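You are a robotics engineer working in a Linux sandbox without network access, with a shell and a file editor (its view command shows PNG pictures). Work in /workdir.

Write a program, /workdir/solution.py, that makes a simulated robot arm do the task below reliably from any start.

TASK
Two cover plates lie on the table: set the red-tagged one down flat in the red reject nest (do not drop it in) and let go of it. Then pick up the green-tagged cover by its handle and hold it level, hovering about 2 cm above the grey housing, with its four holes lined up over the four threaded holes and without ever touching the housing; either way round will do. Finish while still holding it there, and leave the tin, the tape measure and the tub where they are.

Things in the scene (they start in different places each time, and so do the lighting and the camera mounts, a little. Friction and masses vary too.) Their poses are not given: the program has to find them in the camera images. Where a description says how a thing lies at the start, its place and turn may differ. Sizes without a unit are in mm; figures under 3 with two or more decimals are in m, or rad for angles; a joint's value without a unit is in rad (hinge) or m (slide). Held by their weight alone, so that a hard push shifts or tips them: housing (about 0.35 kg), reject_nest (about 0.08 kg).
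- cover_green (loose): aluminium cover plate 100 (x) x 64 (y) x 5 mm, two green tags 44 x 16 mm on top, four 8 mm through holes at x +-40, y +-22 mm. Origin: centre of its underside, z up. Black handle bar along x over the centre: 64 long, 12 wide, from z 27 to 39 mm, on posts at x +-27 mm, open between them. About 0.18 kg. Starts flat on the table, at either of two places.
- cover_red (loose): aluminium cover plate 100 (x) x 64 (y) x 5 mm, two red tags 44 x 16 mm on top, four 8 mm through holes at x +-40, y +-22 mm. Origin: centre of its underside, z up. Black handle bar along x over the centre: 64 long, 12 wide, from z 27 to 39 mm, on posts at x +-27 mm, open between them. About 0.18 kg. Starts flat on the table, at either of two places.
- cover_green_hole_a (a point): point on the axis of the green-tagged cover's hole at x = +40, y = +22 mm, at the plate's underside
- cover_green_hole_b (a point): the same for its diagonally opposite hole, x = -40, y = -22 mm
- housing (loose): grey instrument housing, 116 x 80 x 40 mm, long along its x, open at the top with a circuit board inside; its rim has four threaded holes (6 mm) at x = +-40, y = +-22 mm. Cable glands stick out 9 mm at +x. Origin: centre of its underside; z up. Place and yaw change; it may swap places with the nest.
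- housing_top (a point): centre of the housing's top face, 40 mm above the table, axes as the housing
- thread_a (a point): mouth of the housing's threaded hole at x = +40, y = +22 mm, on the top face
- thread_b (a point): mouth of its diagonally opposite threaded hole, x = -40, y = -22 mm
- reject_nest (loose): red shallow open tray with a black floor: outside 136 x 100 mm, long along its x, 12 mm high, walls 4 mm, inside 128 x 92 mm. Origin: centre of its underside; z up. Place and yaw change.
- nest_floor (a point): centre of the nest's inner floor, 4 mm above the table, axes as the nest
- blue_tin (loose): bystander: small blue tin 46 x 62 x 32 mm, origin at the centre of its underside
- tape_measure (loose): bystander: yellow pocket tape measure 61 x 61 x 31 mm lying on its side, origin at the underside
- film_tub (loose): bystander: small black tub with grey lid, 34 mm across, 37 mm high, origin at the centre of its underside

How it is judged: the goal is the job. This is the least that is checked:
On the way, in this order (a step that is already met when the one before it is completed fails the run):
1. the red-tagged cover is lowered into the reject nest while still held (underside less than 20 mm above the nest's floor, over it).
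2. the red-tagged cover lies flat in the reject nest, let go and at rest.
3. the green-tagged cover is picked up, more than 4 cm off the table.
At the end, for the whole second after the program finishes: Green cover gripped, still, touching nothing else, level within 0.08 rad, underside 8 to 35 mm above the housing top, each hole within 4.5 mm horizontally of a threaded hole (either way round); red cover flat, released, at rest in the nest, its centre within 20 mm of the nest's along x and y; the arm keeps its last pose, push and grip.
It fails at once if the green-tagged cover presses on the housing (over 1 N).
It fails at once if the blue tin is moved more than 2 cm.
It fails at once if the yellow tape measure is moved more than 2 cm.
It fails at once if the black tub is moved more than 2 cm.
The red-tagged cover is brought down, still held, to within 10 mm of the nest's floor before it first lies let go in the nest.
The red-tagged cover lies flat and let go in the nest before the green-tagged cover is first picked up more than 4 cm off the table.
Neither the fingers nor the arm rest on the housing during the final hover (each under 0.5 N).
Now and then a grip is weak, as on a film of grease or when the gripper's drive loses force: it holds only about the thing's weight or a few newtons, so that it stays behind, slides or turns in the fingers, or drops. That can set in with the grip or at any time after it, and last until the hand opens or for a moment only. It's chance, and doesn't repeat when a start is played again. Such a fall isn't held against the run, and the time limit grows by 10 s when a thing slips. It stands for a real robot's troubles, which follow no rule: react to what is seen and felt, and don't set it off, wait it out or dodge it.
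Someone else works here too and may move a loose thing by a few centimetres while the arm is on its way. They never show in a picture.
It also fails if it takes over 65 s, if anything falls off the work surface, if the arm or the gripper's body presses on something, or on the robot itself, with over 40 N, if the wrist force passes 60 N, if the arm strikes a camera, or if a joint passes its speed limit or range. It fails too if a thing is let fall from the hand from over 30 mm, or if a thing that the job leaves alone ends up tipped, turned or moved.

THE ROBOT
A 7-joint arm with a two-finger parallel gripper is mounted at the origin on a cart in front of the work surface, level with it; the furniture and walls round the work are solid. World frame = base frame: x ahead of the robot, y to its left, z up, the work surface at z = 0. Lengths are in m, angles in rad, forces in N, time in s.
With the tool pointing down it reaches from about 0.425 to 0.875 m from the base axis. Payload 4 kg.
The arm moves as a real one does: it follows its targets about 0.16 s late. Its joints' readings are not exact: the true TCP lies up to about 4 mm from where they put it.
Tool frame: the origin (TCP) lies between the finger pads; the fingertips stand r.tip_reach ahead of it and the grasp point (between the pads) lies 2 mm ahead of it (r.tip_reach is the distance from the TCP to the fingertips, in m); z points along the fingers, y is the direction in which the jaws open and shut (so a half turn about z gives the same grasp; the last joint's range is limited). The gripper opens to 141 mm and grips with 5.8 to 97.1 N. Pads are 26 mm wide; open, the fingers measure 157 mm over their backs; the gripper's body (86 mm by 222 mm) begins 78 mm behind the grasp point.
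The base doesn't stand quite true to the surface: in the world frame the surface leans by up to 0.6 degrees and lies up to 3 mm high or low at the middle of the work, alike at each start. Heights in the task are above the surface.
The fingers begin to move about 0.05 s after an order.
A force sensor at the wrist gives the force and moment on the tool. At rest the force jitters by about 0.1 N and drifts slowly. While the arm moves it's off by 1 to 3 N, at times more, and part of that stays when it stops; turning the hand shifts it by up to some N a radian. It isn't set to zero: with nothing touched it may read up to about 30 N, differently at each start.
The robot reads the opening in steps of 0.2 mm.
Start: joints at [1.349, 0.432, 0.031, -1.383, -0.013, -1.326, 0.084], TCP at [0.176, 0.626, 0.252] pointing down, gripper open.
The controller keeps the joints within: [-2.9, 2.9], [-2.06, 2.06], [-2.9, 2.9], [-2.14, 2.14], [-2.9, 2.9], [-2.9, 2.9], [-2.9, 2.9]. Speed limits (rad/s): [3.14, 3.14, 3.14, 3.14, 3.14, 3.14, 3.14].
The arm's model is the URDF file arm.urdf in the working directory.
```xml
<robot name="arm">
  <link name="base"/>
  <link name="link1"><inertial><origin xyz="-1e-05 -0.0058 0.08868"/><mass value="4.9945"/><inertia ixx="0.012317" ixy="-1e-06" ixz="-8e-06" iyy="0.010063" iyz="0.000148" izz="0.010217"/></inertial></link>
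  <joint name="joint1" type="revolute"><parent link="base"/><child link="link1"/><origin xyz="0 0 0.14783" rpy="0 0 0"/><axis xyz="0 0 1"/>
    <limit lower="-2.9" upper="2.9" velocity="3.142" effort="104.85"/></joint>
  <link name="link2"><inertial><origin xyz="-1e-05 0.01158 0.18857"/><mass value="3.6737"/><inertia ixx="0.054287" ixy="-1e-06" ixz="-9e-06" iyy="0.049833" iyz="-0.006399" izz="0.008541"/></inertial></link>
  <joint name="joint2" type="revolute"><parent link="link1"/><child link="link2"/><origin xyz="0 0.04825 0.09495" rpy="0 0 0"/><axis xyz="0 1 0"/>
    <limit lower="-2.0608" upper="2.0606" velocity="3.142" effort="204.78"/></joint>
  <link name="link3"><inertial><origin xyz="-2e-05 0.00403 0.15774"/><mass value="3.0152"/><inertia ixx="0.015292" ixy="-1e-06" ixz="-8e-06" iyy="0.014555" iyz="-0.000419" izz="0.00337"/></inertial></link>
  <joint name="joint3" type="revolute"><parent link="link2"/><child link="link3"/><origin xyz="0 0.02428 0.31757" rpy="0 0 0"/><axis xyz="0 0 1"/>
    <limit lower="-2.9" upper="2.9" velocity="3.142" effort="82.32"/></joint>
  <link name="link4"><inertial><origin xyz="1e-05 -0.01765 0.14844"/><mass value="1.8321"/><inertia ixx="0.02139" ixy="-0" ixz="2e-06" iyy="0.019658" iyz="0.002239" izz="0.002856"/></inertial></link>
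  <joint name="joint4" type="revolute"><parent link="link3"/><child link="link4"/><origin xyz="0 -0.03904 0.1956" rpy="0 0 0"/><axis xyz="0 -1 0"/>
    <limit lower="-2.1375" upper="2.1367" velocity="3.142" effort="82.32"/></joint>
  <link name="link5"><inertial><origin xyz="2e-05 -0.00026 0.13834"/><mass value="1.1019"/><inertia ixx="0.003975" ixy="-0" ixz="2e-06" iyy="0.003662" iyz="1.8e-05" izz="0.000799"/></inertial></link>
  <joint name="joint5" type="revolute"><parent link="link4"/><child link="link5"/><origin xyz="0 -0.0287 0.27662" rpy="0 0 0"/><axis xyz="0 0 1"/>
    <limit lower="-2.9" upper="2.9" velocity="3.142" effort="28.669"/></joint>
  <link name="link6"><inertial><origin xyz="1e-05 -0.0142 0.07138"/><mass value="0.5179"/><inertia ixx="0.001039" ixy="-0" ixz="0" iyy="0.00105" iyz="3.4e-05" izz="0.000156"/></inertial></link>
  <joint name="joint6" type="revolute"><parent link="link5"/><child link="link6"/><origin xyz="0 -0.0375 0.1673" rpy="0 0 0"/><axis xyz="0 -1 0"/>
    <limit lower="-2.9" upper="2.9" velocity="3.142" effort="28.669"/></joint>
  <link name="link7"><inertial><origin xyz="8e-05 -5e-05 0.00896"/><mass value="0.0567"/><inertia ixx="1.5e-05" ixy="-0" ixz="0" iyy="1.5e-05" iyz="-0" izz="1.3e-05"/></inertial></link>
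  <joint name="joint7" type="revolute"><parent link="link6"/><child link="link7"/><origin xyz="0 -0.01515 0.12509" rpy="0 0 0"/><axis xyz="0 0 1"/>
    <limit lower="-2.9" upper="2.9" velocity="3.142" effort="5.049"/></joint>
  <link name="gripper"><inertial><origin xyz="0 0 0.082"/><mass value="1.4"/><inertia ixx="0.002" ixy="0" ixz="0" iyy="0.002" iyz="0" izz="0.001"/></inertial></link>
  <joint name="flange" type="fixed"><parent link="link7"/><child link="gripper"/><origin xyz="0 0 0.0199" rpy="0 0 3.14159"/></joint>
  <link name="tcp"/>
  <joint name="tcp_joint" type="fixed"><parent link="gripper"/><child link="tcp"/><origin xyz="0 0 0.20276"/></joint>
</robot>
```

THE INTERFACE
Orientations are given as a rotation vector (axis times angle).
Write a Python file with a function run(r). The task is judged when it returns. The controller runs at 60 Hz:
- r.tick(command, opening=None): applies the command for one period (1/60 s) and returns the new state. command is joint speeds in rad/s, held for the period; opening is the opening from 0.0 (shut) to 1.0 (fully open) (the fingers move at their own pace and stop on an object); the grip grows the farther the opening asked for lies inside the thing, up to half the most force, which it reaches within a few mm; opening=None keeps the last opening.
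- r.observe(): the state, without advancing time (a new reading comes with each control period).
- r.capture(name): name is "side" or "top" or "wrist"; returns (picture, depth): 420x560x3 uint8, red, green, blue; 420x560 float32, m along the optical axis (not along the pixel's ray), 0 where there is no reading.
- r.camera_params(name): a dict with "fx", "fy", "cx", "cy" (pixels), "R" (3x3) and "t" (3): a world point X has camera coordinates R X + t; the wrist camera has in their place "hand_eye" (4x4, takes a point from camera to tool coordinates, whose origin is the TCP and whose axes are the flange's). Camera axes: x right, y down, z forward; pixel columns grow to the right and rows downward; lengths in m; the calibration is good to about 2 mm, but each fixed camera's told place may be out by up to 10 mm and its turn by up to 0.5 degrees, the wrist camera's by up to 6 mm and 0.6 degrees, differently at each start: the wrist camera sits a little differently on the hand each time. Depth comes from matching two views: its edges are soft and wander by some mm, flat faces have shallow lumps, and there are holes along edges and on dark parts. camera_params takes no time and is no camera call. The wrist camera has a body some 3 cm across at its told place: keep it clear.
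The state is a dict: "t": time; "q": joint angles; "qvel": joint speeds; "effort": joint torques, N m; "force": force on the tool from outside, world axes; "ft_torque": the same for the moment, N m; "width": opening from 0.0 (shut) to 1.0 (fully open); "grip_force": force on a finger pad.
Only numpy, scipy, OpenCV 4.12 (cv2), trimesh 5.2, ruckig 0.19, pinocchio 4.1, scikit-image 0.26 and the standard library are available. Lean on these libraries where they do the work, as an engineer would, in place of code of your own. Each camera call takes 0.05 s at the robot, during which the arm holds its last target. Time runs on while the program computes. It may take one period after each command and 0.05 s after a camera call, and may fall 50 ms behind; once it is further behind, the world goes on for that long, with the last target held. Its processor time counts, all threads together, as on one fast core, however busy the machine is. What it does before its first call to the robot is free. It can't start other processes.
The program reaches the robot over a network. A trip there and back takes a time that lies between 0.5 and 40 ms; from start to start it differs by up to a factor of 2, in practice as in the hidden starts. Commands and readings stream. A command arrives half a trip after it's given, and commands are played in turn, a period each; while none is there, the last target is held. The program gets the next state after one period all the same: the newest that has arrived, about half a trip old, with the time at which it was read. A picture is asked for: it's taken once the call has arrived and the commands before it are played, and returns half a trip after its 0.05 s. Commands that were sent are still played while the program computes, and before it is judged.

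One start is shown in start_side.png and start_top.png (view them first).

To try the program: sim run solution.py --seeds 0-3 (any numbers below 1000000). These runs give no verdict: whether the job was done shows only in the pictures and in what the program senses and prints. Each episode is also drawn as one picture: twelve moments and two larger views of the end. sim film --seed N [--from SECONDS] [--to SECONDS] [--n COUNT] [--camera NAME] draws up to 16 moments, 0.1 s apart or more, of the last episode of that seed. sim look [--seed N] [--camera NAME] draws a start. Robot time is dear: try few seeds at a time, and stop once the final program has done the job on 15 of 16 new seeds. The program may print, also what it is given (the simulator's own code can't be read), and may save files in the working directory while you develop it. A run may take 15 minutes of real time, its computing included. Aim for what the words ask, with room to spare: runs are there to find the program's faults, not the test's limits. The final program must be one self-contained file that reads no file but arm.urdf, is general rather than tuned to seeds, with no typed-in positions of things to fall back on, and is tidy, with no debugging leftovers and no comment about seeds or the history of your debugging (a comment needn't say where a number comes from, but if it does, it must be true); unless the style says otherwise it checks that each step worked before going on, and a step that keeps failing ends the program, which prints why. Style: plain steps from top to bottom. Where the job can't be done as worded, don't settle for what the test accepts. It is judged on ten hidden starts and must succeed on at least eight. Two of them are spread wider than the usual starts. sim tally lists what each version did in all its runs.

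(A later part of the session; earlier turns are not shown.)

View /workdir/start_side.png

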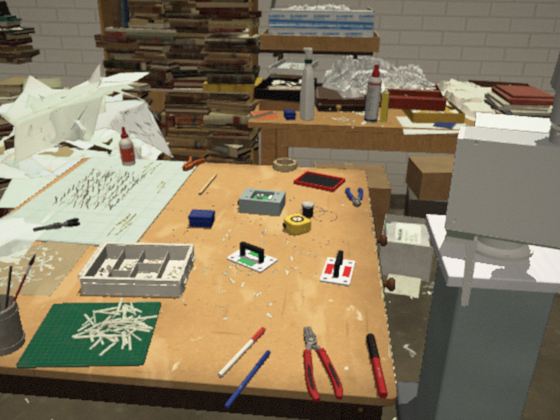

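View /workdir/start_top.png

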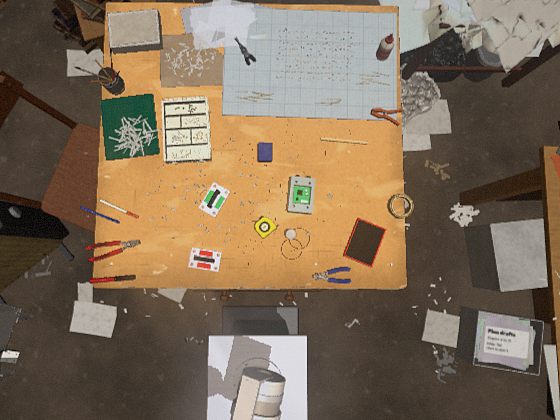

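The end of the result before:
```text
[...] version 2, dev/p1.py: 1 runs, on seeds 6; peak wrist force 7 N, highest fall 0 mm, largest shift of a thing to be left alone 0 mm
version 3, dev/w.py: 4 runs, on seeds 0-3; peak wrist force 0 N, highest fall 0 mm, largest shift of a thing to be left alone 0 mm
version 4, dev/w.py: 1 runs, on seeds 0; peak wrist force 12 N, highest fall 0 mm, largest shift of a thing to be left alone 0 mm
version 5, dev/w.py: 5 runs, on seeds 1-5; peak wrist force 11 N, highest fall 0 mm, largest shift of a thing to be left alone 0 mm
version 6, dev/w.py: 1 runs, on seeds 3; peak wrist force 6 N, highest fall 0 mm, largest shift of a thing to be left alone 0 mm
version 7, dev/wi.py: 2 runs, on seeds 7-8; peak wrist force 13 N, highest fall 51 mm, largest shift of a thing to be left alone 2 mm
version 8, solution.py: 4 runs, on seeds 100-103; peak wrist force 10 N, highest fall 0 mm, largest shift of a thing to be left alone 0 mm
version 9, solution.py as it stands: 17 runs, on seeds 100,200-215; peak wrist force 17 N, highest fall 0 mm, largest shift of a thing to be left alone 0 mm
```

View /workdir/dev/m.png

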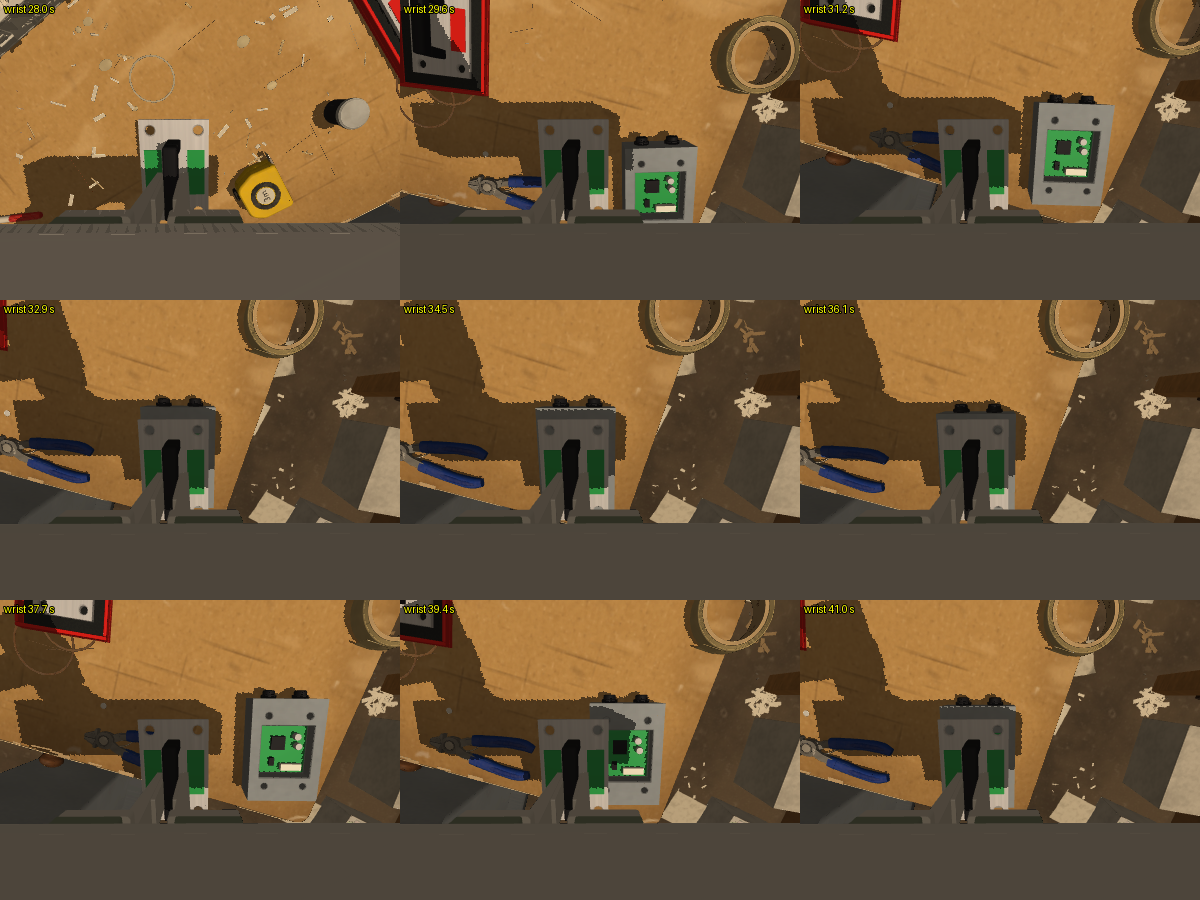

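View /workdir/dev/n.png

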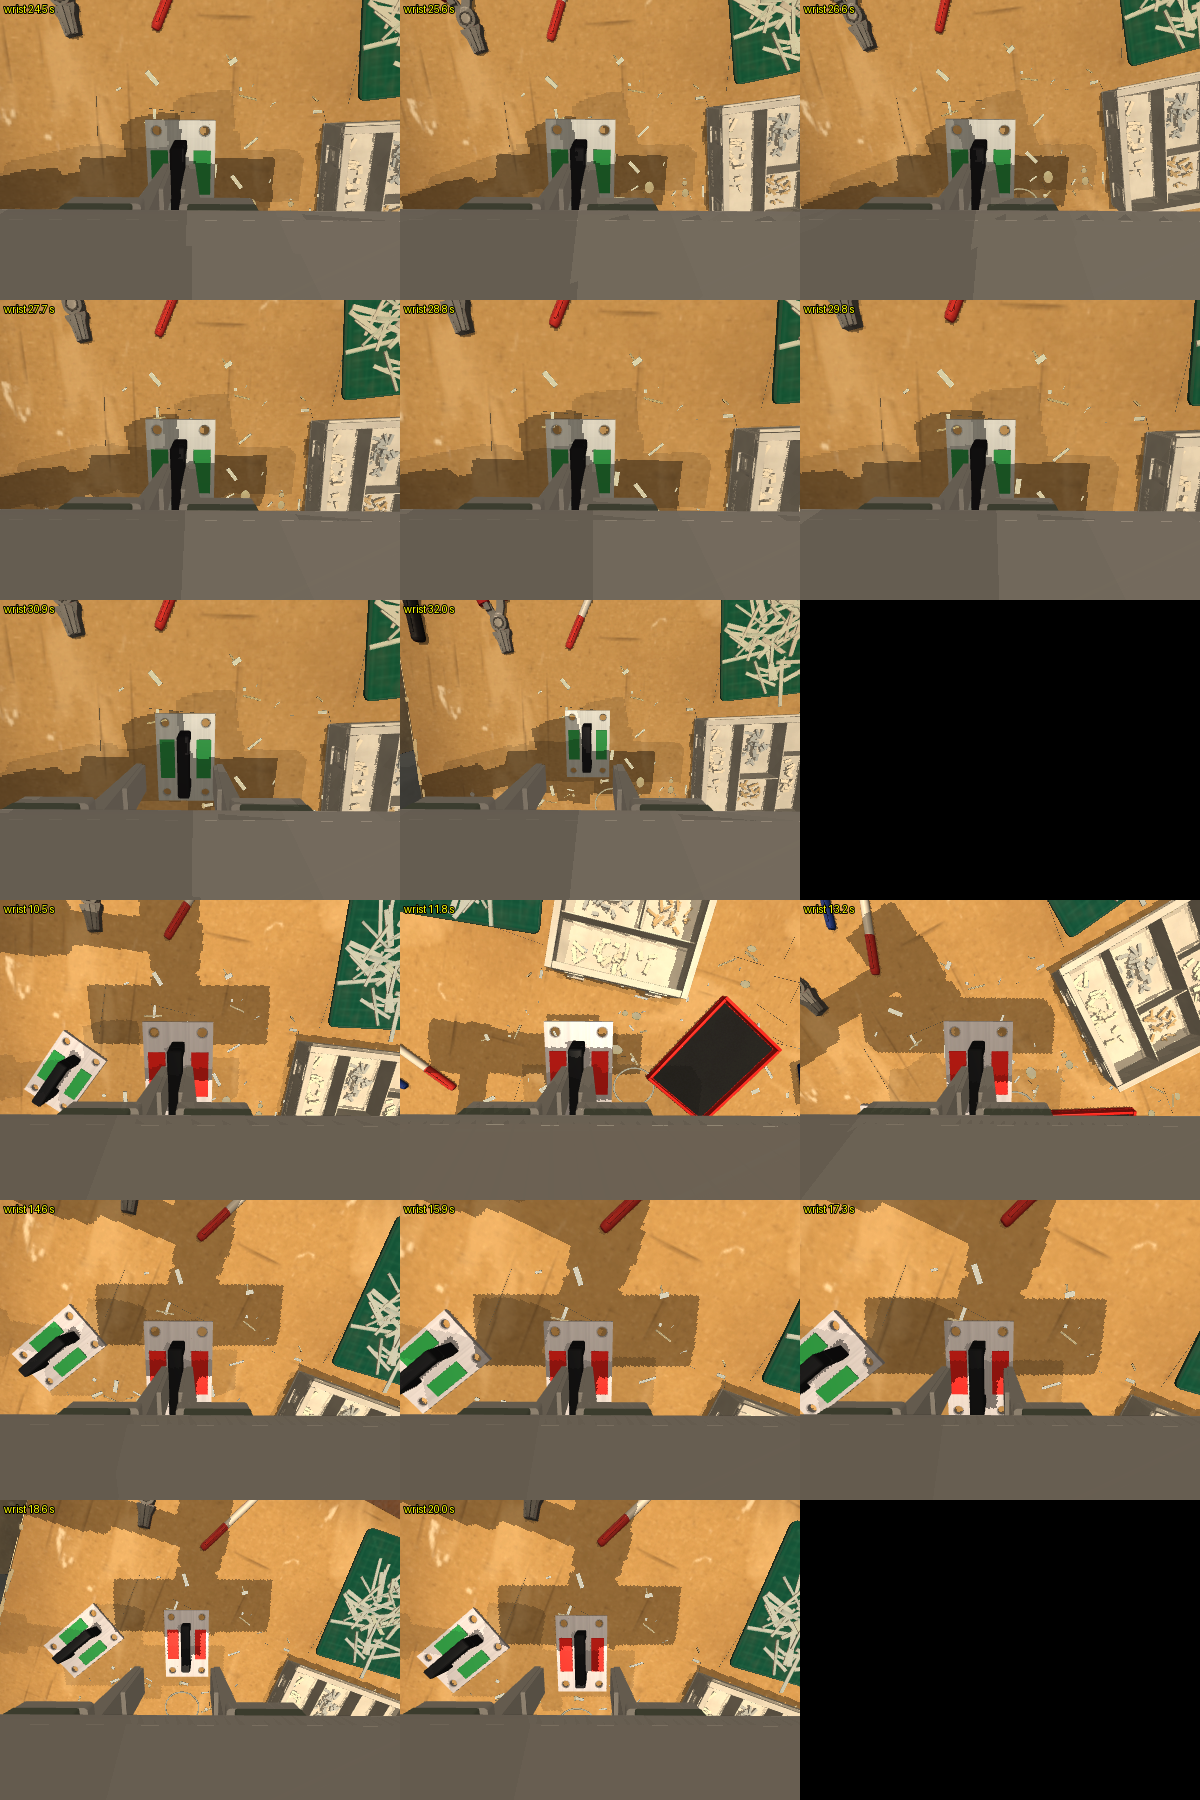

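```bash
cd /workdir; cp solution.py dev/v9.py; PYTHONPATH=dev python - <<'E'
from ed import rep
rep("contrast = self.picture @ np","contrast = self.tint @ np")
rep("falls.max(axis=1) > 25","falls.max(axis=1) > 0.15")
rep('''        self.depth = np.where''','''        self.tint = self.picture / (self.picture.sum(axis=2, keepdims=True) + 20)      # alike in light and shadow
        self.depth = np.where''')
rep('''        tint = view.picture / (view.picture.sum(axis=2, keepdims=True) + 1)
''','')
rep("norm(tint - np.median(tint[flat]","norm(view.tint - np.median(view.tint[flat]")
rep("stand out, in light and in shadow.","stand out from what lies round it.")
E
cat solution.py dev/wrap.py > dev/w.py; sim run dev/w.py --seeds 212
cat > dev/cmp.py <<'E'
from off import *
import v9,off,solution
st={}
for f in glob.glob('dev/old/e_*')+glob.glob('dev/e_*'):
    for k,c in enumerate(pickle.load(open(f,'rb'))[0]):
        off.View=solution.View;v=mk(c);off.View=v9.View;w=mk(c)
        for n,T,fr,_ in c[5]:
            a,b=v.fit(n,T,fr),w.fit(n,T,fr)
            if a is None or b is None or hole_error(a,b)>.001:print(f,k,n,six(a),six(b))
            else: st.setdefault((n,len(fr)),[]).append(hole_error(a,b)*1000)
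            if n==HOUSING and len(fr)==3 and a is not None:
                print('  ',f[-9:],k,*[''.join('.' if (u:=v.fit(n,a@pose(d*np.cos(t),d*np.sin(t)),fr)) is None else 'o' if hole_error(u,a)<.0012 else 'X' for t in np.arange(8)*np.pi/4) for d in(.004,.008,.012,.02,.03)])
for k,x in st.items():print(k,len(x),np.mean(x).round(2),np.max(x).round(2))
E
python dev/cmp.py & python dev/d.py | tail -6 | cut -d'{' -f1 > dev/d.txt; wait; cat dev/d.txt
```

```text
seed 212: ran (35.49 s, 3.82 s of it while the program computed)
  peaks (forces smoothed over 0.04 s; joint_speed as a share of its limit): {'wrist_N': 5.22, 'joint_speed': 0.47}
  printed:
    The red cover lies in the nest, 1.1 mm from its centre.
    The green cover hovers 20.2 mm over the housing, holes within 0.5 mm, tilt 0.009 rad.
    /workdir/dev/e_18596762.pkl
seed 212 drawn, picture: /workdir/pics/film_58_212.png
1 run
   54036.pkl 16 oooooooo oooooooo oooooooo ...o.... ....o...
   54036.pkl 17 oooooooo oooooooo oo.ooooo .....o.. ........
   57427.pkl 16 oooooooo oooooooo oo.ooooo ........ ........
   57427.pkl 17 oooooooo oooooooo oo.ooooo .......o ......o.
   80123.pkl 21 oooooooo oooooooo oooooo.. ....o... ........
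   80123.pkl 22 oooooooo oooooooo .o.ooo.. ........ ........
   15848.pkl 23 oooooooo oooooooo oooooooo ........ ....o.o.
   15848.pkl 24 oooooooo oooooooo oo.ooo.o ........ ........
dev/old/e_15293311.pkl 15 housing [ 527.5  -316.9     2.8     0.08    0.      0.  ] [ 529.4   -316.7      3.       0.079    0.       0.   ]
dev/old/e_15293311.pkl 21 housing [ 527.3   -317.1      2.8      0.079    0.       0.   ] [ 529.4   -316.9      3.       0.079    0.       0.   ]
dev/old/e_15293311.pkl 27 housing [ 527.6  -316.7     2.6     0.08    0.      0.  ] [ 529.6   -316.4      2.9      0.079    0.       0.   ]
   11343.pkl 16 oooooooo oooooooo oooooooo ....o... ....o...
   11343.pkl 17 oooooooo oooooooo oo.ooo.o ........ ......o.
   07247.pkl 26 oooooooo oooooooo oo.ooooo ........ ........
   07247.pkl 27 oooooooo oooooooo oo.ooo.o ........ ........
dev/e_18596762.pkl 16 housing [ 383.4   -407.1      2.       0.286    0.       0.   ] [ 390.4   -405.       2.       0.284    0.       0.   ]
   96762.pkl 16 oooooooo oooooooo oooooooo ........ ........
dev/e_18596762.pkl 17 housing [ 383.5   -406.9      2.       0.283    0.       0.   ] [ 389.3   -405.2      2.       0.283    0.       0.   ]
   96762.pkl 17 oooooooo oooooooo oo.ooooo .....o.. ........
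   17966.pkl 30 oooooooo oooooooo oooooooo ....o... ....o...
   17966.pkl 31 oooooooo oooooooo oo.ooo.o ........ ........
('red cover', 6) 95 0.24 0.71
('nest', 4) 9 0.09 0.19
('nest', 3) 28 0.17 0.84
('green cover', 6) 105 0.28 0.8
('housing', 4) 9 0.19 0.46
('housing', 3) 14 0.34 0.73
(1, 1, 1) 208 [('3311.pkl', 15, 'housing', False)] 
(0.55, 0.55, 0.55) 208 [('3311.pkl', 15, 'housing', False)] 
(0.7, 0.7, 0.7) 208 [('3311.pkl', 15, 'housing', False)] 
(1.4, 1.4, 1.4) 208 [('3311.pkl', 15, 'housing', False)] 
(1.1, 1, 0.85) 208 [('3311.pkl', 15, 'housing', False)] 
(0.88, 1, 1.12) 208 [('7427.pkl', 6, 'nest', False), ('3311.pkl', 15, 'housing', False)]
```

```bash
cd /workdir; python dev/show.py dev/e_18596762.pkl dev/e_16011343.pkl | grep housing; sim run solution.py --seeds 300-307 | grep -v drawn
```

```text
15 29.8 housing [ 382.9   -407.4      2.       0.289    0.       0.   ] hand 
16 32.2 housing [ 383.4   -407.1      2.       0.286    0.       0.   ] hand 
17 34.1 housing [ 383.5   -406.9      2.       0.283    0.       0.   ] hand 
15 26.6 housing [ 527.6   -316.9      2.6      0.078    0.       0.   ] hand 
16 28.9 housing [ 528.5  -316.3     2.6     0.08    0.      0.  ] hand 
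17 30.8 housing [ 528.9   -316.2      2.6      0.078    0.       0.   ] hand 
seed 300: ran (32.82 s, 3.39 s of it while the program computed)
  peaks (forces smoothed over 0.04 s; joint_speed as a share of its limit): {'wrist_N': 9.06, 'joint_speed': 0.44}; upsets: ['cover_red was moved 15 mm at 3.7 s']
  printed:
    The red cover lies in the nest, 0.2 mm from its centre.
    The green cover hovers 19.5 mm over the housing, holes within 0.4 mm, tilt 0.022 rad.
seed 301: ran (43.29 s, 3.82 s of it while the program computed)
  peaks (forces smoothed over 0.04 s; joint_speed as a share of its limit): {'wrist_N': 12.0, 'joint_speed': 0.35}; upsets: ['cover_red was moved 23 mm at 3.3 s']
  printed:
    At 10.7 s: the grip has gone weak.
    The red cover lies in the nest, 0.6 mm from its centre.
    The green cover hovers 19.9 mm over the housing, holes within 0.2 mm, tilt 0.004 rad.
seed 302: ran (33.02 s, 3.53 s of it while the program computed)
  peaks (forces smoothed over 0.04 s; joint_speed as a share of its limit): {'wrist_N': 10.12, 'joint_speed': 0.51}; upsets: ['cover_red was moved 35 mm at 3.4 s']
  printed:
    The red cover lies in the nest, 0.1 mm from its centre.
    The green cover hovers 20.0 mm over the housing, holes within 0.8 mm, tilt 0.007 rad.
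seed 303: ran (38.92 s, 3.77 s of it while the program computed)
  peaks (forces smoothed over 0.04 s; joint_speed as a share of its limit): {'wrist_N': 8.32, 'joint_speed': 0.49}
  printed:
    At 8.3 s: the fingers have no firm hold on the red cover's handle.
    The red cover lies in the nest, 0.7 mm from its centre.
    The green cover hovers 19.5 mm over the housing, holes within 0.5 mm, tilt 0.028 rad.
seed 304: ran (32.17 s, 3.47 s of it while the program computed)
  peaks (forces smoothed over 0.04 s; joint_speed as a share of its limit): {'wrist_N': 5.18, 'joint_speed': 0.46}
  printed:
    The red cover lies in the nest, 1.2 mm from its centre.
    The green cover hovers 19.9 mm over the housing, holes within 0.3 mm, tilt 0.004 rad.
seed 305: ran (45.36 s, 4.13 s of it while the program computed)
  peaks (forces smoothed over 0.04 s; joint_speed as a share of its limit): {'wrist_N': 10.43, 'joint_speed': 0.33}; upsets: ['cover_red was moved 32 mm at 3.7 s']
  printed:
    The red cover lies in the nest, 0.7 mm from its centre.
    At 23.2 s: the fingers have no firm hold on the green cover's handle.
    At 29.1 s: the fingers have no firm hold on the green cover's handle.
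    The green cover hovers 20.3 mm over the housing, holes within 0.5 mm, tilt 0.011 rad.
seed 306: ran (12.47 s, 2.75 s of it while the program computed)
  peaks (forces smoothed over 0.04 s; joint_speed as a share of its limit): {'wrist_N': 2.32, 'joint_speed': 0.32}; upsets: ['cover_red was moved 31 mm at 3.3 s']
  printed:
    At 4.5 s: the point [0.351 0.159 0.083] is out of reach.
    At 6.6 s: the point [0.345 0.156 0.097] is out of reach.
    At 8.4 s: the point [0.346 0.156 0.097] is out of reach.
    At 10.2 s: the point [0.346 0.156 0.097] is out of reach.
    Giving up: the point [0.346 0.156 0.097] is out of reach.
seed 307: ran (32.32 s, 3.25 s of it while the program computed)
  peaks (forces smoothed over 0.04 s; joint_speed as a share of its limit): {'wrist_N': 9.69, 'joint_speed': 0.48}
  printed:
    The red cover lies in the nest, 0.6 mm from its centre.
    The green cover hovers 20.0 mm over the housing, holes within 0.7 mm, tilt 0.014 rad.
8 run
```

```bash
cd /workdir; cat > dev/k.py <<'E'
from off import *
class R:
    observe=lambda s:dict(q=np.array([1.349,.432,.031,-1.383,-.013,-1.326,.084]))
a=Arm(R());q0=np.array([0,.5,0,-1.6,0,-1.,0])
for q3 in np.arange(0,-2.2,-.15):
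    q0[2]=q3;q0=a.inverse(hand_above(pose(.6,0,0,0),.03),q0);q=q0.copy();last=None
    for r in np.arange(.6,.28,-.002):
        try:
            q=a.inverse(hand_above(pose(r,0,0,0),.03),q)
            if q[3]>-2.11:last=(round(r,3),q,a.data.oMi[4].translation.copy(),a.data.oMi[6].translation.copy())
        except Setback:pass
    print(round(q3,2),*last)
E
python dev/k.py; cp pics/film_*_306.png dev/m.png
```

View /workdir/dev/m.png

```text
0.0 0.46 [ 0.1042  0.3568  0.     -2.1073  0.     -0.6775  0.1042] [0.1748 0.052  0.7236] [0.4584 0.0151 0.3777]
-0.15 0.446 [ 0.2329  0.3671 -0.15   -2.109   0.0863 -0.6711  0.025 ] [0.1661 0.0743 0.7239] [0.4456 0.0151 0.3777]
-0.3 0.434 [ 0.3605  0.3881 -0.3    -2.1061  0.1808 -0.6712 -0.0606] [0.1593 0.0977 0.7222] [0.4349 0.0151 0.3777]
-0.45 0.42 [ 0.487   0.4154 -0.45   -2.1081  0.2846 -0.6754 -0.1536] [0.1518 0.1227 0.7192] [0.4223 0.015  0.3777]
-0.6 0.408 [ 0.6079  0.4575 -0.6    -2.106   0.4025 -0.6902 -0.2598] [0.1468 0.1512 0.7129] [0.4119 0.0146 0.3777]
-0.75 0.394 [ 0.7225  0.5115 -0.75   -2.1097  0.5338 -0.7153 -0.3794] [0.142  0.1838 0.7033] [0.3996 0.0141 0.3777]
-0.9 0.384 [ 0.8202  0.5927 -0.9    -2.1057  0.6842 -0.7648 -0.5192] [0.1429 0.224  0.6855] [0.3915 0.0132 0.3777]
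-1.05 0.372 [ 0.901   0.6968 -1.05   -2.1093  0.8444 -0.84   -0.6719] [0.1467 0.2708 0.6581] [0.3814 0.0119 0.3777]
-1.2 0.364 [ 0.9509  0.8399 -1.2    -2.1083  1.0106 -0.96   -0.8333] [0.1603 0.3251 0.6124] [0.3752 0.0102 0.3777]
-1.35 0.358 [ 0.9662  1.0188 -1.35   -2.109   1.1674 -1.1275 -0.9879] [0.1844 0.3794 0.5443] [0.3706 0.0083 0.3777]
-1.5 0.356 [ 0.9422  1.226  -1.5    -2.1073  1.304  -1.3387 -1.1214] [0.2198 0.421  0.4529] [0.3696 0.0066 0.3777]
-1.65 0.356 [ 0.8843  1.4373 -1.65   -2.1072  1.4157 -1.5702 -1.2281] [0.2606 0.4373 0.3497] [0.3703 0.0051 0.3777]
-1.8 0.358 [ 0.7992  1.6316 -1.8    -2.1077  1.5053 -1.7987 -1.309 ] [0.3004 0.4256 0.2495] [0.3726 0.0039 0.3777]
-1.95 0.362 [ 0.6951  1.7964 -1.95   -2.1079  1.5791 -2.0091 -1.3675] [0.3347 0.3923 0.1633] [0.3768 0.0031 0.3777]
-2.1 0.368 [ 0.5793  1.9285 -2.1    -2.1071  1.6441 -2.1962 -1.4062] [0.3616 0.3468 0.0947] [0.3829 0.0025 0.3777]
```

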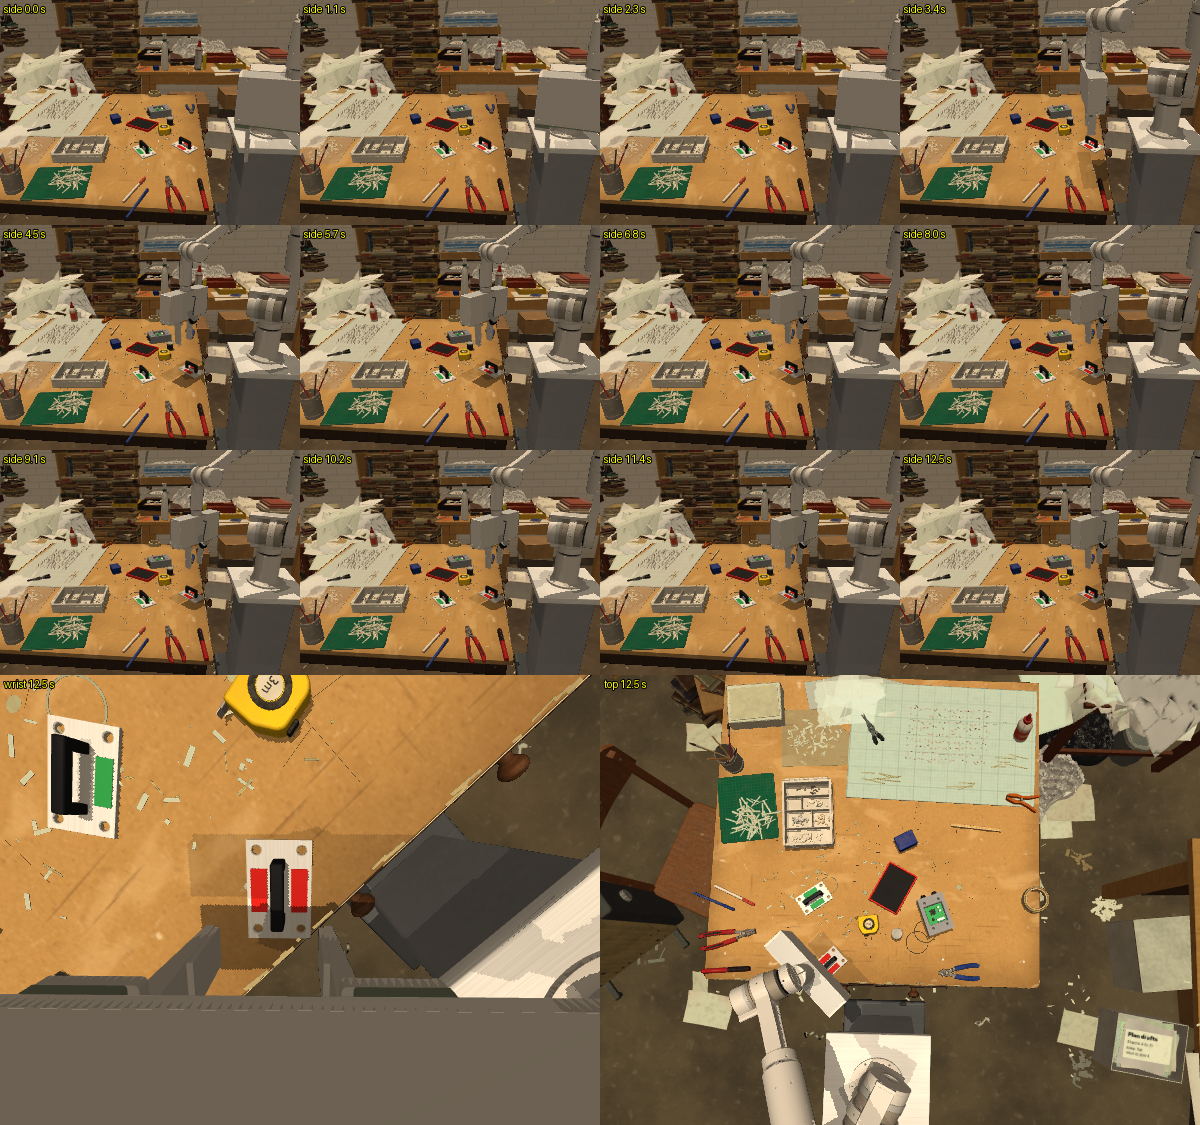

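```bash
cd /workdir; PYTHONPATH=dev python - <<'E'
from ed import rep
rep('''SWIVEL = -0.6             # joint 3: with the elbow turned so, the hand reaches closer to the base
''','''SWIVEL = ((0.37, 0.45), (-1.3, -0.6))     # radii and their joint 3: turning the elbow out reaches nearer the base
''')
rep("share * (SWIVEL - self.target[2])","share * (np.interp(end[0], *SWIVEL) - self.target[2])")
rep("-0.4, 0.4)","-0.2, 0.2)")
rep('''        for goal in goals:
''','''        innermost = np.minimum(REACH[0], start[0] + 0.1 * minimum_jerk(30))
        for goal in goals:
''')
rep("np.clip(radius, *REACH)","np.clip(radius, innermost, REACH[1])")
E
cat > dev/k.py <<'E'
from off import *
class R:
    observe=lambda s:dict(q=np.array([1.349,.432,.031,-1.383,-.013,-1.326,.084]))
bad=0;n=0;tm=0
for r,b,y,(r2,b2) in product((.365,.38,.4,.42,.44,.6,.82),(.1,.8),(-1.75,0,1.75),((.42,0),(.75,-.6))):
    a=Arm(R());T=pose(r*np.cos(b),r*np.sin(b),0,b+y);U=pose(r2*np.cos(b2),r2*np.sin(b2),0,.4);n+=1
    try:
        for g in [hand_above(T,h) for h in(.16,.075,.027,.108)]+[hand_above(U,h) for h in(.108,.03,.16)]+[a.home]:
            p=a.plan(g,.35,(0,0),.45);a.target=p[-1];tm=max(tm,len(p)/60)
    except Setback as e: print(r,b,y,r2,e)
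print(n,tm)
E
python dev/k.py; awk 'length>120' solution.py; sim run solution.py --seeds 306
```

```text
84 4.266666666666667
seed 306: ran (33.04 s, 3.52 s of it while the program computed)
  peaks (forces smoothed over 0.04 s; joint_speed as a share of its limit): {'wrist_N': 7.22, 'joint_speed': 0.47}; upsets: ['cover_red was moved 31 mm at 3.4 s']
  printed:
    The red cover lies in the nest, 0.4 mm from its centre.
    The green cover hovers 20.4 mm over the housing, holes within 0.3 mm, tilt 0.005 rad.
seed 306 drawn, picture: /workdir/pics/film_67_306.png
1 run
```

```bash
cd /workdir; sim run solution.py --seeds 400-407 | grep -v drawn
```

```text
seed 400: ran (32.73 s, 3.43 s of it while the program computed)
  peaks (forces smoothed over 0.04 s; joint_speed as a share of its limit): {'wrist_N': 4.87, 'joint_speed': 0.3}
  printed:
    The red cover lies in the nest, 0.3 mm from its centre.
    The green cover hovers 20.1 mm over the housing, holes within 0.5 mm, tilt 0.004 rad.
seed 401: ran (38.38 s, 3.97 s of it while the program computed)
  peaks (forces smoothed over 0.04 s; joint_speed as a share of its limit): {'wrist_N': 7.32, 'joint_speed': 0.49}; upsets: ['cover_red was moved 19 mm at 3.6 s']
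  printed:
    The red cover lies in the nest, 0.8 mm from its centre.
    At 23.9 s: the fingers have no firm hold on the green cover's handle.
    The green cover hovers 19.9 mm over the housing, holes within 0.3 mm, tilt 0.003 rad.
seed 402: ran (33.92 s, 4.34 s of it while the program computed)
  peaks (forces smoothed over 0.04 s; joint_speed as a share of its limit): {'wrist_N': 12.38, 'joint_speed': 0.38}; upsets: ['cover_red was moved 20 mm at 4.2 s']
  printed:
    The red cover lies in the nest, 0.2 mm from its centre.
    The green cover hovers 19.8 mm over the housing, holes within 0.3 mm, tilt 0.007 rad.
seed 403: ran (32.82 s, 3.23 s of it while the program computed)
  peaks (forces smoothed over 0.04 s; joint_speed as a share of its limit): {'wrist_N': 13.09, 'joint_speed': 0.49}; upsets: ['cover_red was moved 28 mm at 3.7 s']
  printed:
    The red cover lies in the nest, 0.3 mm from its centre.
    The green cover hovers 20.5 mm over the housing, holes within 1.1 mm, tilt 0.008 rad.
seed 404: ran (39.34 s, 4.12 s of it while the program computed)
  peaks (forces smoothed over 0.04 s; joint_speed as a share of its limit): {'wrist_N': 8.37, 'joint_speed': 0.49}; upsets: ['cover_red was moved 27 mm at 4.0 s']
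  printed:
    The red cover lies in the nest, 0.4 mm from its centre.
    At 24.8 s: the fingers have no firm hold on the green cover's handle.
    The green cover hovers 20.5 mm over the housing, holes within 0.4 mm, tilt 0.013 rad.
seed 405: ran (34.6 s, 4.33 s of it while the program computed)
  peaks (forces smoothed over 0.04 s; joint_speed as a share of its limit): {'wrist_N': 9.59, 'joint_speed': 0.49}
  printed:
    The red cover lies in the nest, 0.6 mm from its centre.
    The green cover hovers 20.1 mm over the housing, holes within 1.0 mm, tilt 0.005 rad.
seed 406: ran (39.78 s, 3.64 s of it while the program computed)
  peaks (forces smoothed over 0.04 s; joint_speed as a share of its limit): {'wrist_N': 8.79, 'joint_speed': 0.51}
  printed:
    The red cover lies in the nest, 0.4 mm from its centre.
    At 25.1 s: the fingers have no firm hold on the green cover's handle.
    The green cover hovers 20.2 mm over the housing, holes within 0.5 mm, tilt 0.013 rad.
seed 407: ran (33.47 s, 3.08 s of it while the program computed)
  peaks (forces smoothed over 0.04 s; joint_speed as a share of its limit): {'wrist_N': 5.7, 'joint_speed': 0.48}
  printed:
    The red cover lies in the nest, 0.1 mm from its centre.
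    The green cover hovers 20.0 mm over the housing, holes within 0.4 mm, tilt 0.001 rad.
8 run
```

```bash
cd /workdir; ls pics | grep -E '_4(0[89]|1[0-5])' || sim run solution.py --seeds 408-415 | grep -v drawn; sim tally | tail -4; python - <<'E'
import cv2,glob,numpy as np
im=[cv2.imread(glob.glob(f'pics/film_*_{s}.png')[-1]) for s in range(400,416)]
g=lambda o:np.vstack([np.hstack(o[i:i+4]) for i in range(0,16,4)])
cv2.imwrite('dev/m.png',g([cv2.resize(i[805:935,180:360],None,fx=2.4,fy=2.4,interpolation=cv2.INTER_CUBIC) for i in im]))
cv2.imwrite('dev/n.png',g([cv2.resize(i[780:1000,740:1060],None,fx=1.3,fy=1.3) for i in im]))
E
```

View /workdir/dev/m.png

View /workdir/dev/n.png

```text
seed 408: ran (32.31 s, 2.69 s of it while the program computed)
  peaks (forces smoothed over 0.04 s; joint_speed as a share of its limit): {'wrist_N': 5.68, 'joint_speed': 0.39}; upsets: ['cover_red was moved 26 mm at 2.5 s']
  printed:
    The red cover lies in the nest, 0.3 mm from its centre.
    The green cover hovers 20.0 mm over the housing, holes within 0.7 mm, tilt 0.001 rad.
seed 409: ran (38.04 s, 3.16 s of it while the program computed)
  peaks (forces smoothed over 0.04 s; joint_speed as a share of its limit): {'wrist_N': 6.52, 'joint_speed': 0.46}
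  printed:
    The red cover lies in the nest, 0.4 mm from its centre.
    At 23.8 s: the fingers have no firm hold on the green cover's handle.
    The green cover hovers 20.4 mm over the housing, holes within 1.1 mm, tilt 0.002 rad.
seed 410: ran (32.69 s, 2.77 s of it while the program computed)
  peaks (forces smoothed over 0.04 s; joint_speed as a share of its limit): {'wrist_N': 7.4, 'joint_speed': 0.5}
  printed:
    The red cover lies in the nest, 0.6 mm from its centre.
    The green cover hovers 20.0 mm over the housing, holes within 0.8 mm, tilt 0.009 rad.
seed 411: ran (43.24 s, 3.99 s of it while the program computed)
  peaks (forces smoothed over 0.04 s; joint_speed as a share of its limit): {'wrist_N': 9.99, 'joint_speed': 0.29}; upsets: ['cover_red was moved 29 mm at 3.7 s']
  printed:
    At 9.3 s: the red cover has slipped in the fingers.
    The red cover lies in the nest, 1.3 mm from its centre.
    The green cover hovers 19.8 mm over the housing, holes within 0.2 mm, tilt 0.007 rad.
seed 412: ran (33.46 s, 3.61 s of it while the program computed)
  peaks (forces smoothed over 0.04 s; joint_speed as a share of its limit): {'wrist_N': 6.96, 'joint_speed': 0.45}
  printed:
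    The red cover lies in the nest, 0.3 mm from its centre.
    The green cover hovers 19.8 mm over the housing, holes within 0.7 mm, tilt 0.010 rad.
seed 413: ran (32.06 s, 3.73 s of it while the program computed)
  peaks (forces smoothed over 0.04 s; joint_speed as a share of its limit): {'wrist_N': 7.84, 'joint_speed': 0.46}; upsets: ['cover_red was moved 29 mm at 3.8 s']
  printed:
    The red cover lies in the nest, 0.2 mm from its centre.
    The green cover hovers 20.0 mm over the housing, holes within 0.1 mm, tilt 0.007 rad.
seed 414: ran (38.22 s, 4.45 s of it while the program computed)
  peaks (forces smoothed over 0.04 s; joint_speed as a share of its limit): {'wrist_N': 9.78, 'joint_speed': 0.44}
  printed:
    At 8.5 s: the fingers have no firm hold on the red cover's handle.
    The red cover lies in the nest, 0.2 mm from its centre.
    The green cover hovers 20.1 mm over the housing, holes within 0.8 mm, tilt 0.009 rad.
seed 415: ran (33.77 s, 3.65 s of it while the program computed)
  peaks (forces smoothed over 0.04 s; joint_speed as a share of its limit): {'wrist_N': 9.52, 'joint_speed': 0.43}
  printed:
    The red cover lies in the nest, 0.5 mm from its centre.
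    The green cover hovers 20.1 mm over the housing, holes within 0.7 mm, tilt 0.011 rad.
8 run
version 9, solution.py: 17 runs, on seeds 100,200-215; peak wrist force 17 N, highest fall 0 mm, largest shift of a thing to be left alone 0 mm
version 10, dev/w.py: 1 runs, on seeds 212; peak wrist force 5 N, highest fall 0 mm, largest shift of a thing to be left alone 0 mm
version 11, solution.py: 8 runs, on seeds 300-307; peak wrist force 12 N, highest fall 0 mm, largest shift of a thing to be left alone 0 mm
version 12, solution.py as it stands: 17 runs, on seeds 306,400-415; peak wrist force 13 N, highest fall 0 mm, largest shift of a thing to be left alone 0 mm
```

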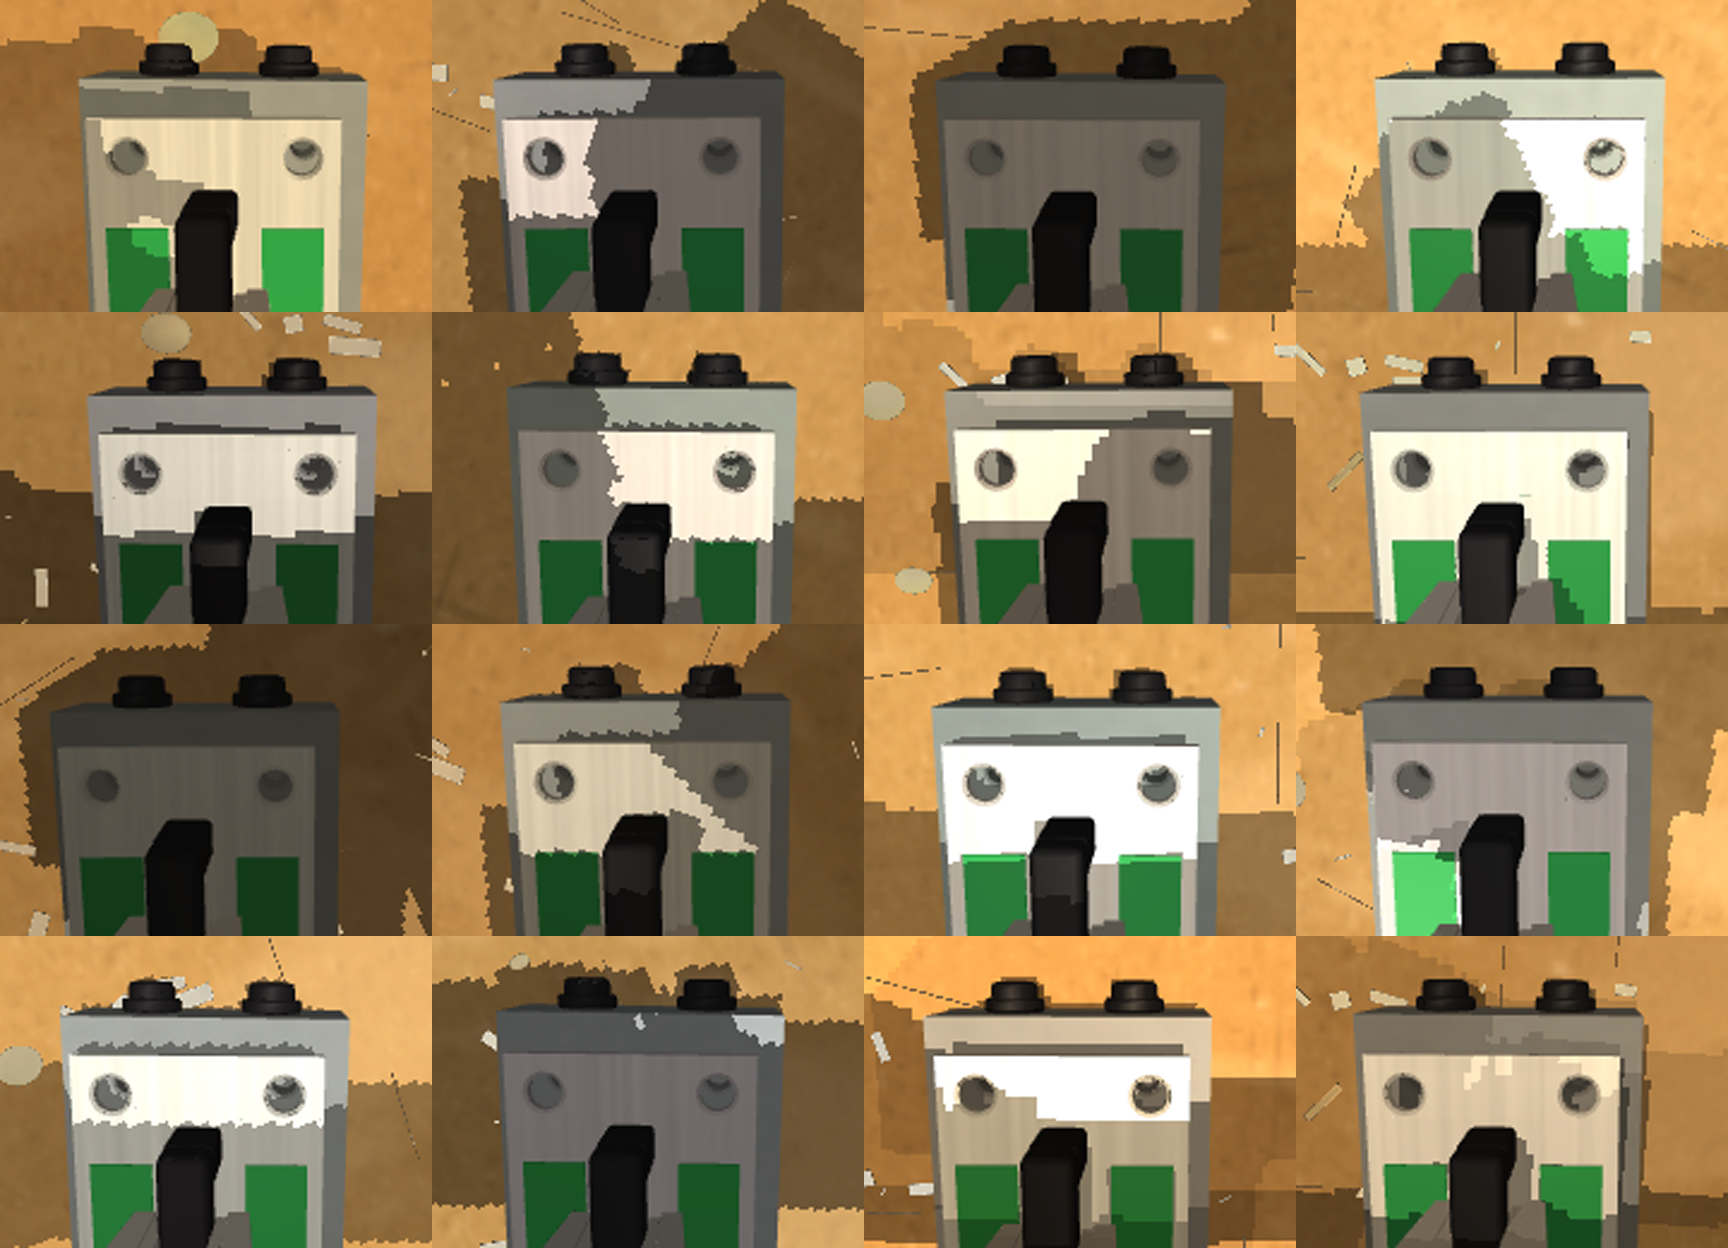

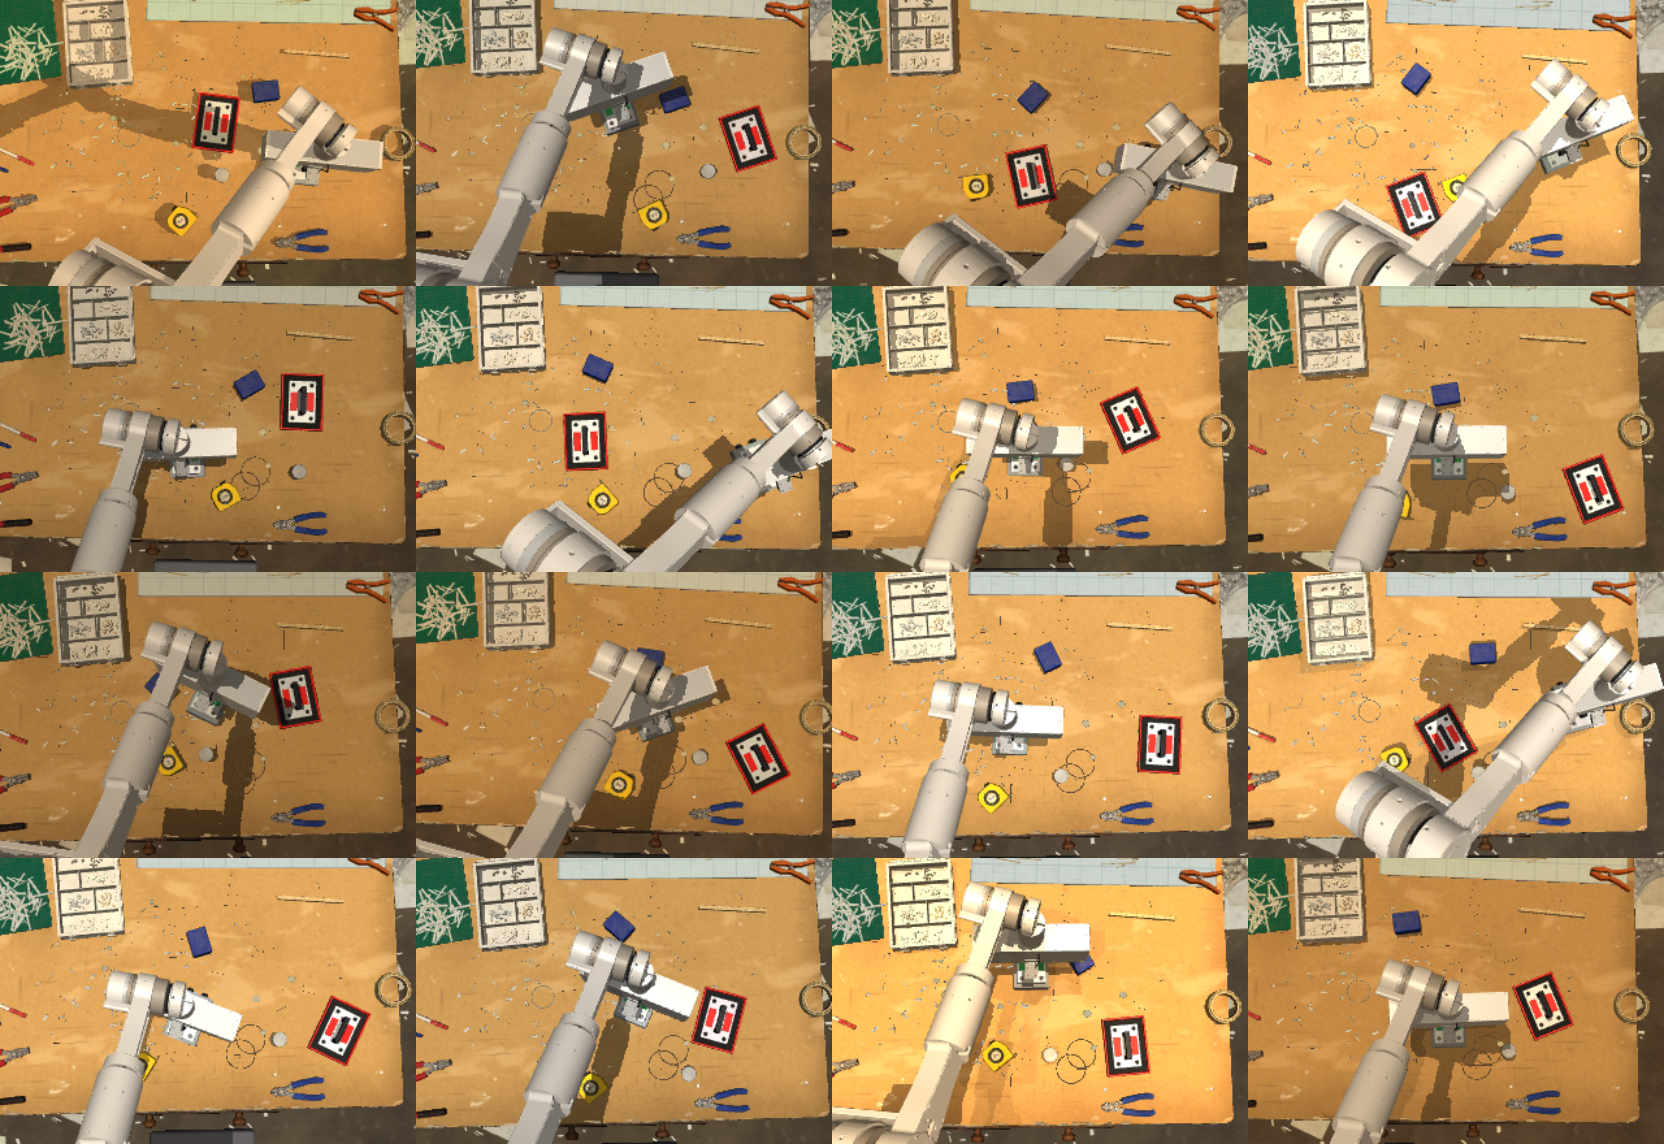

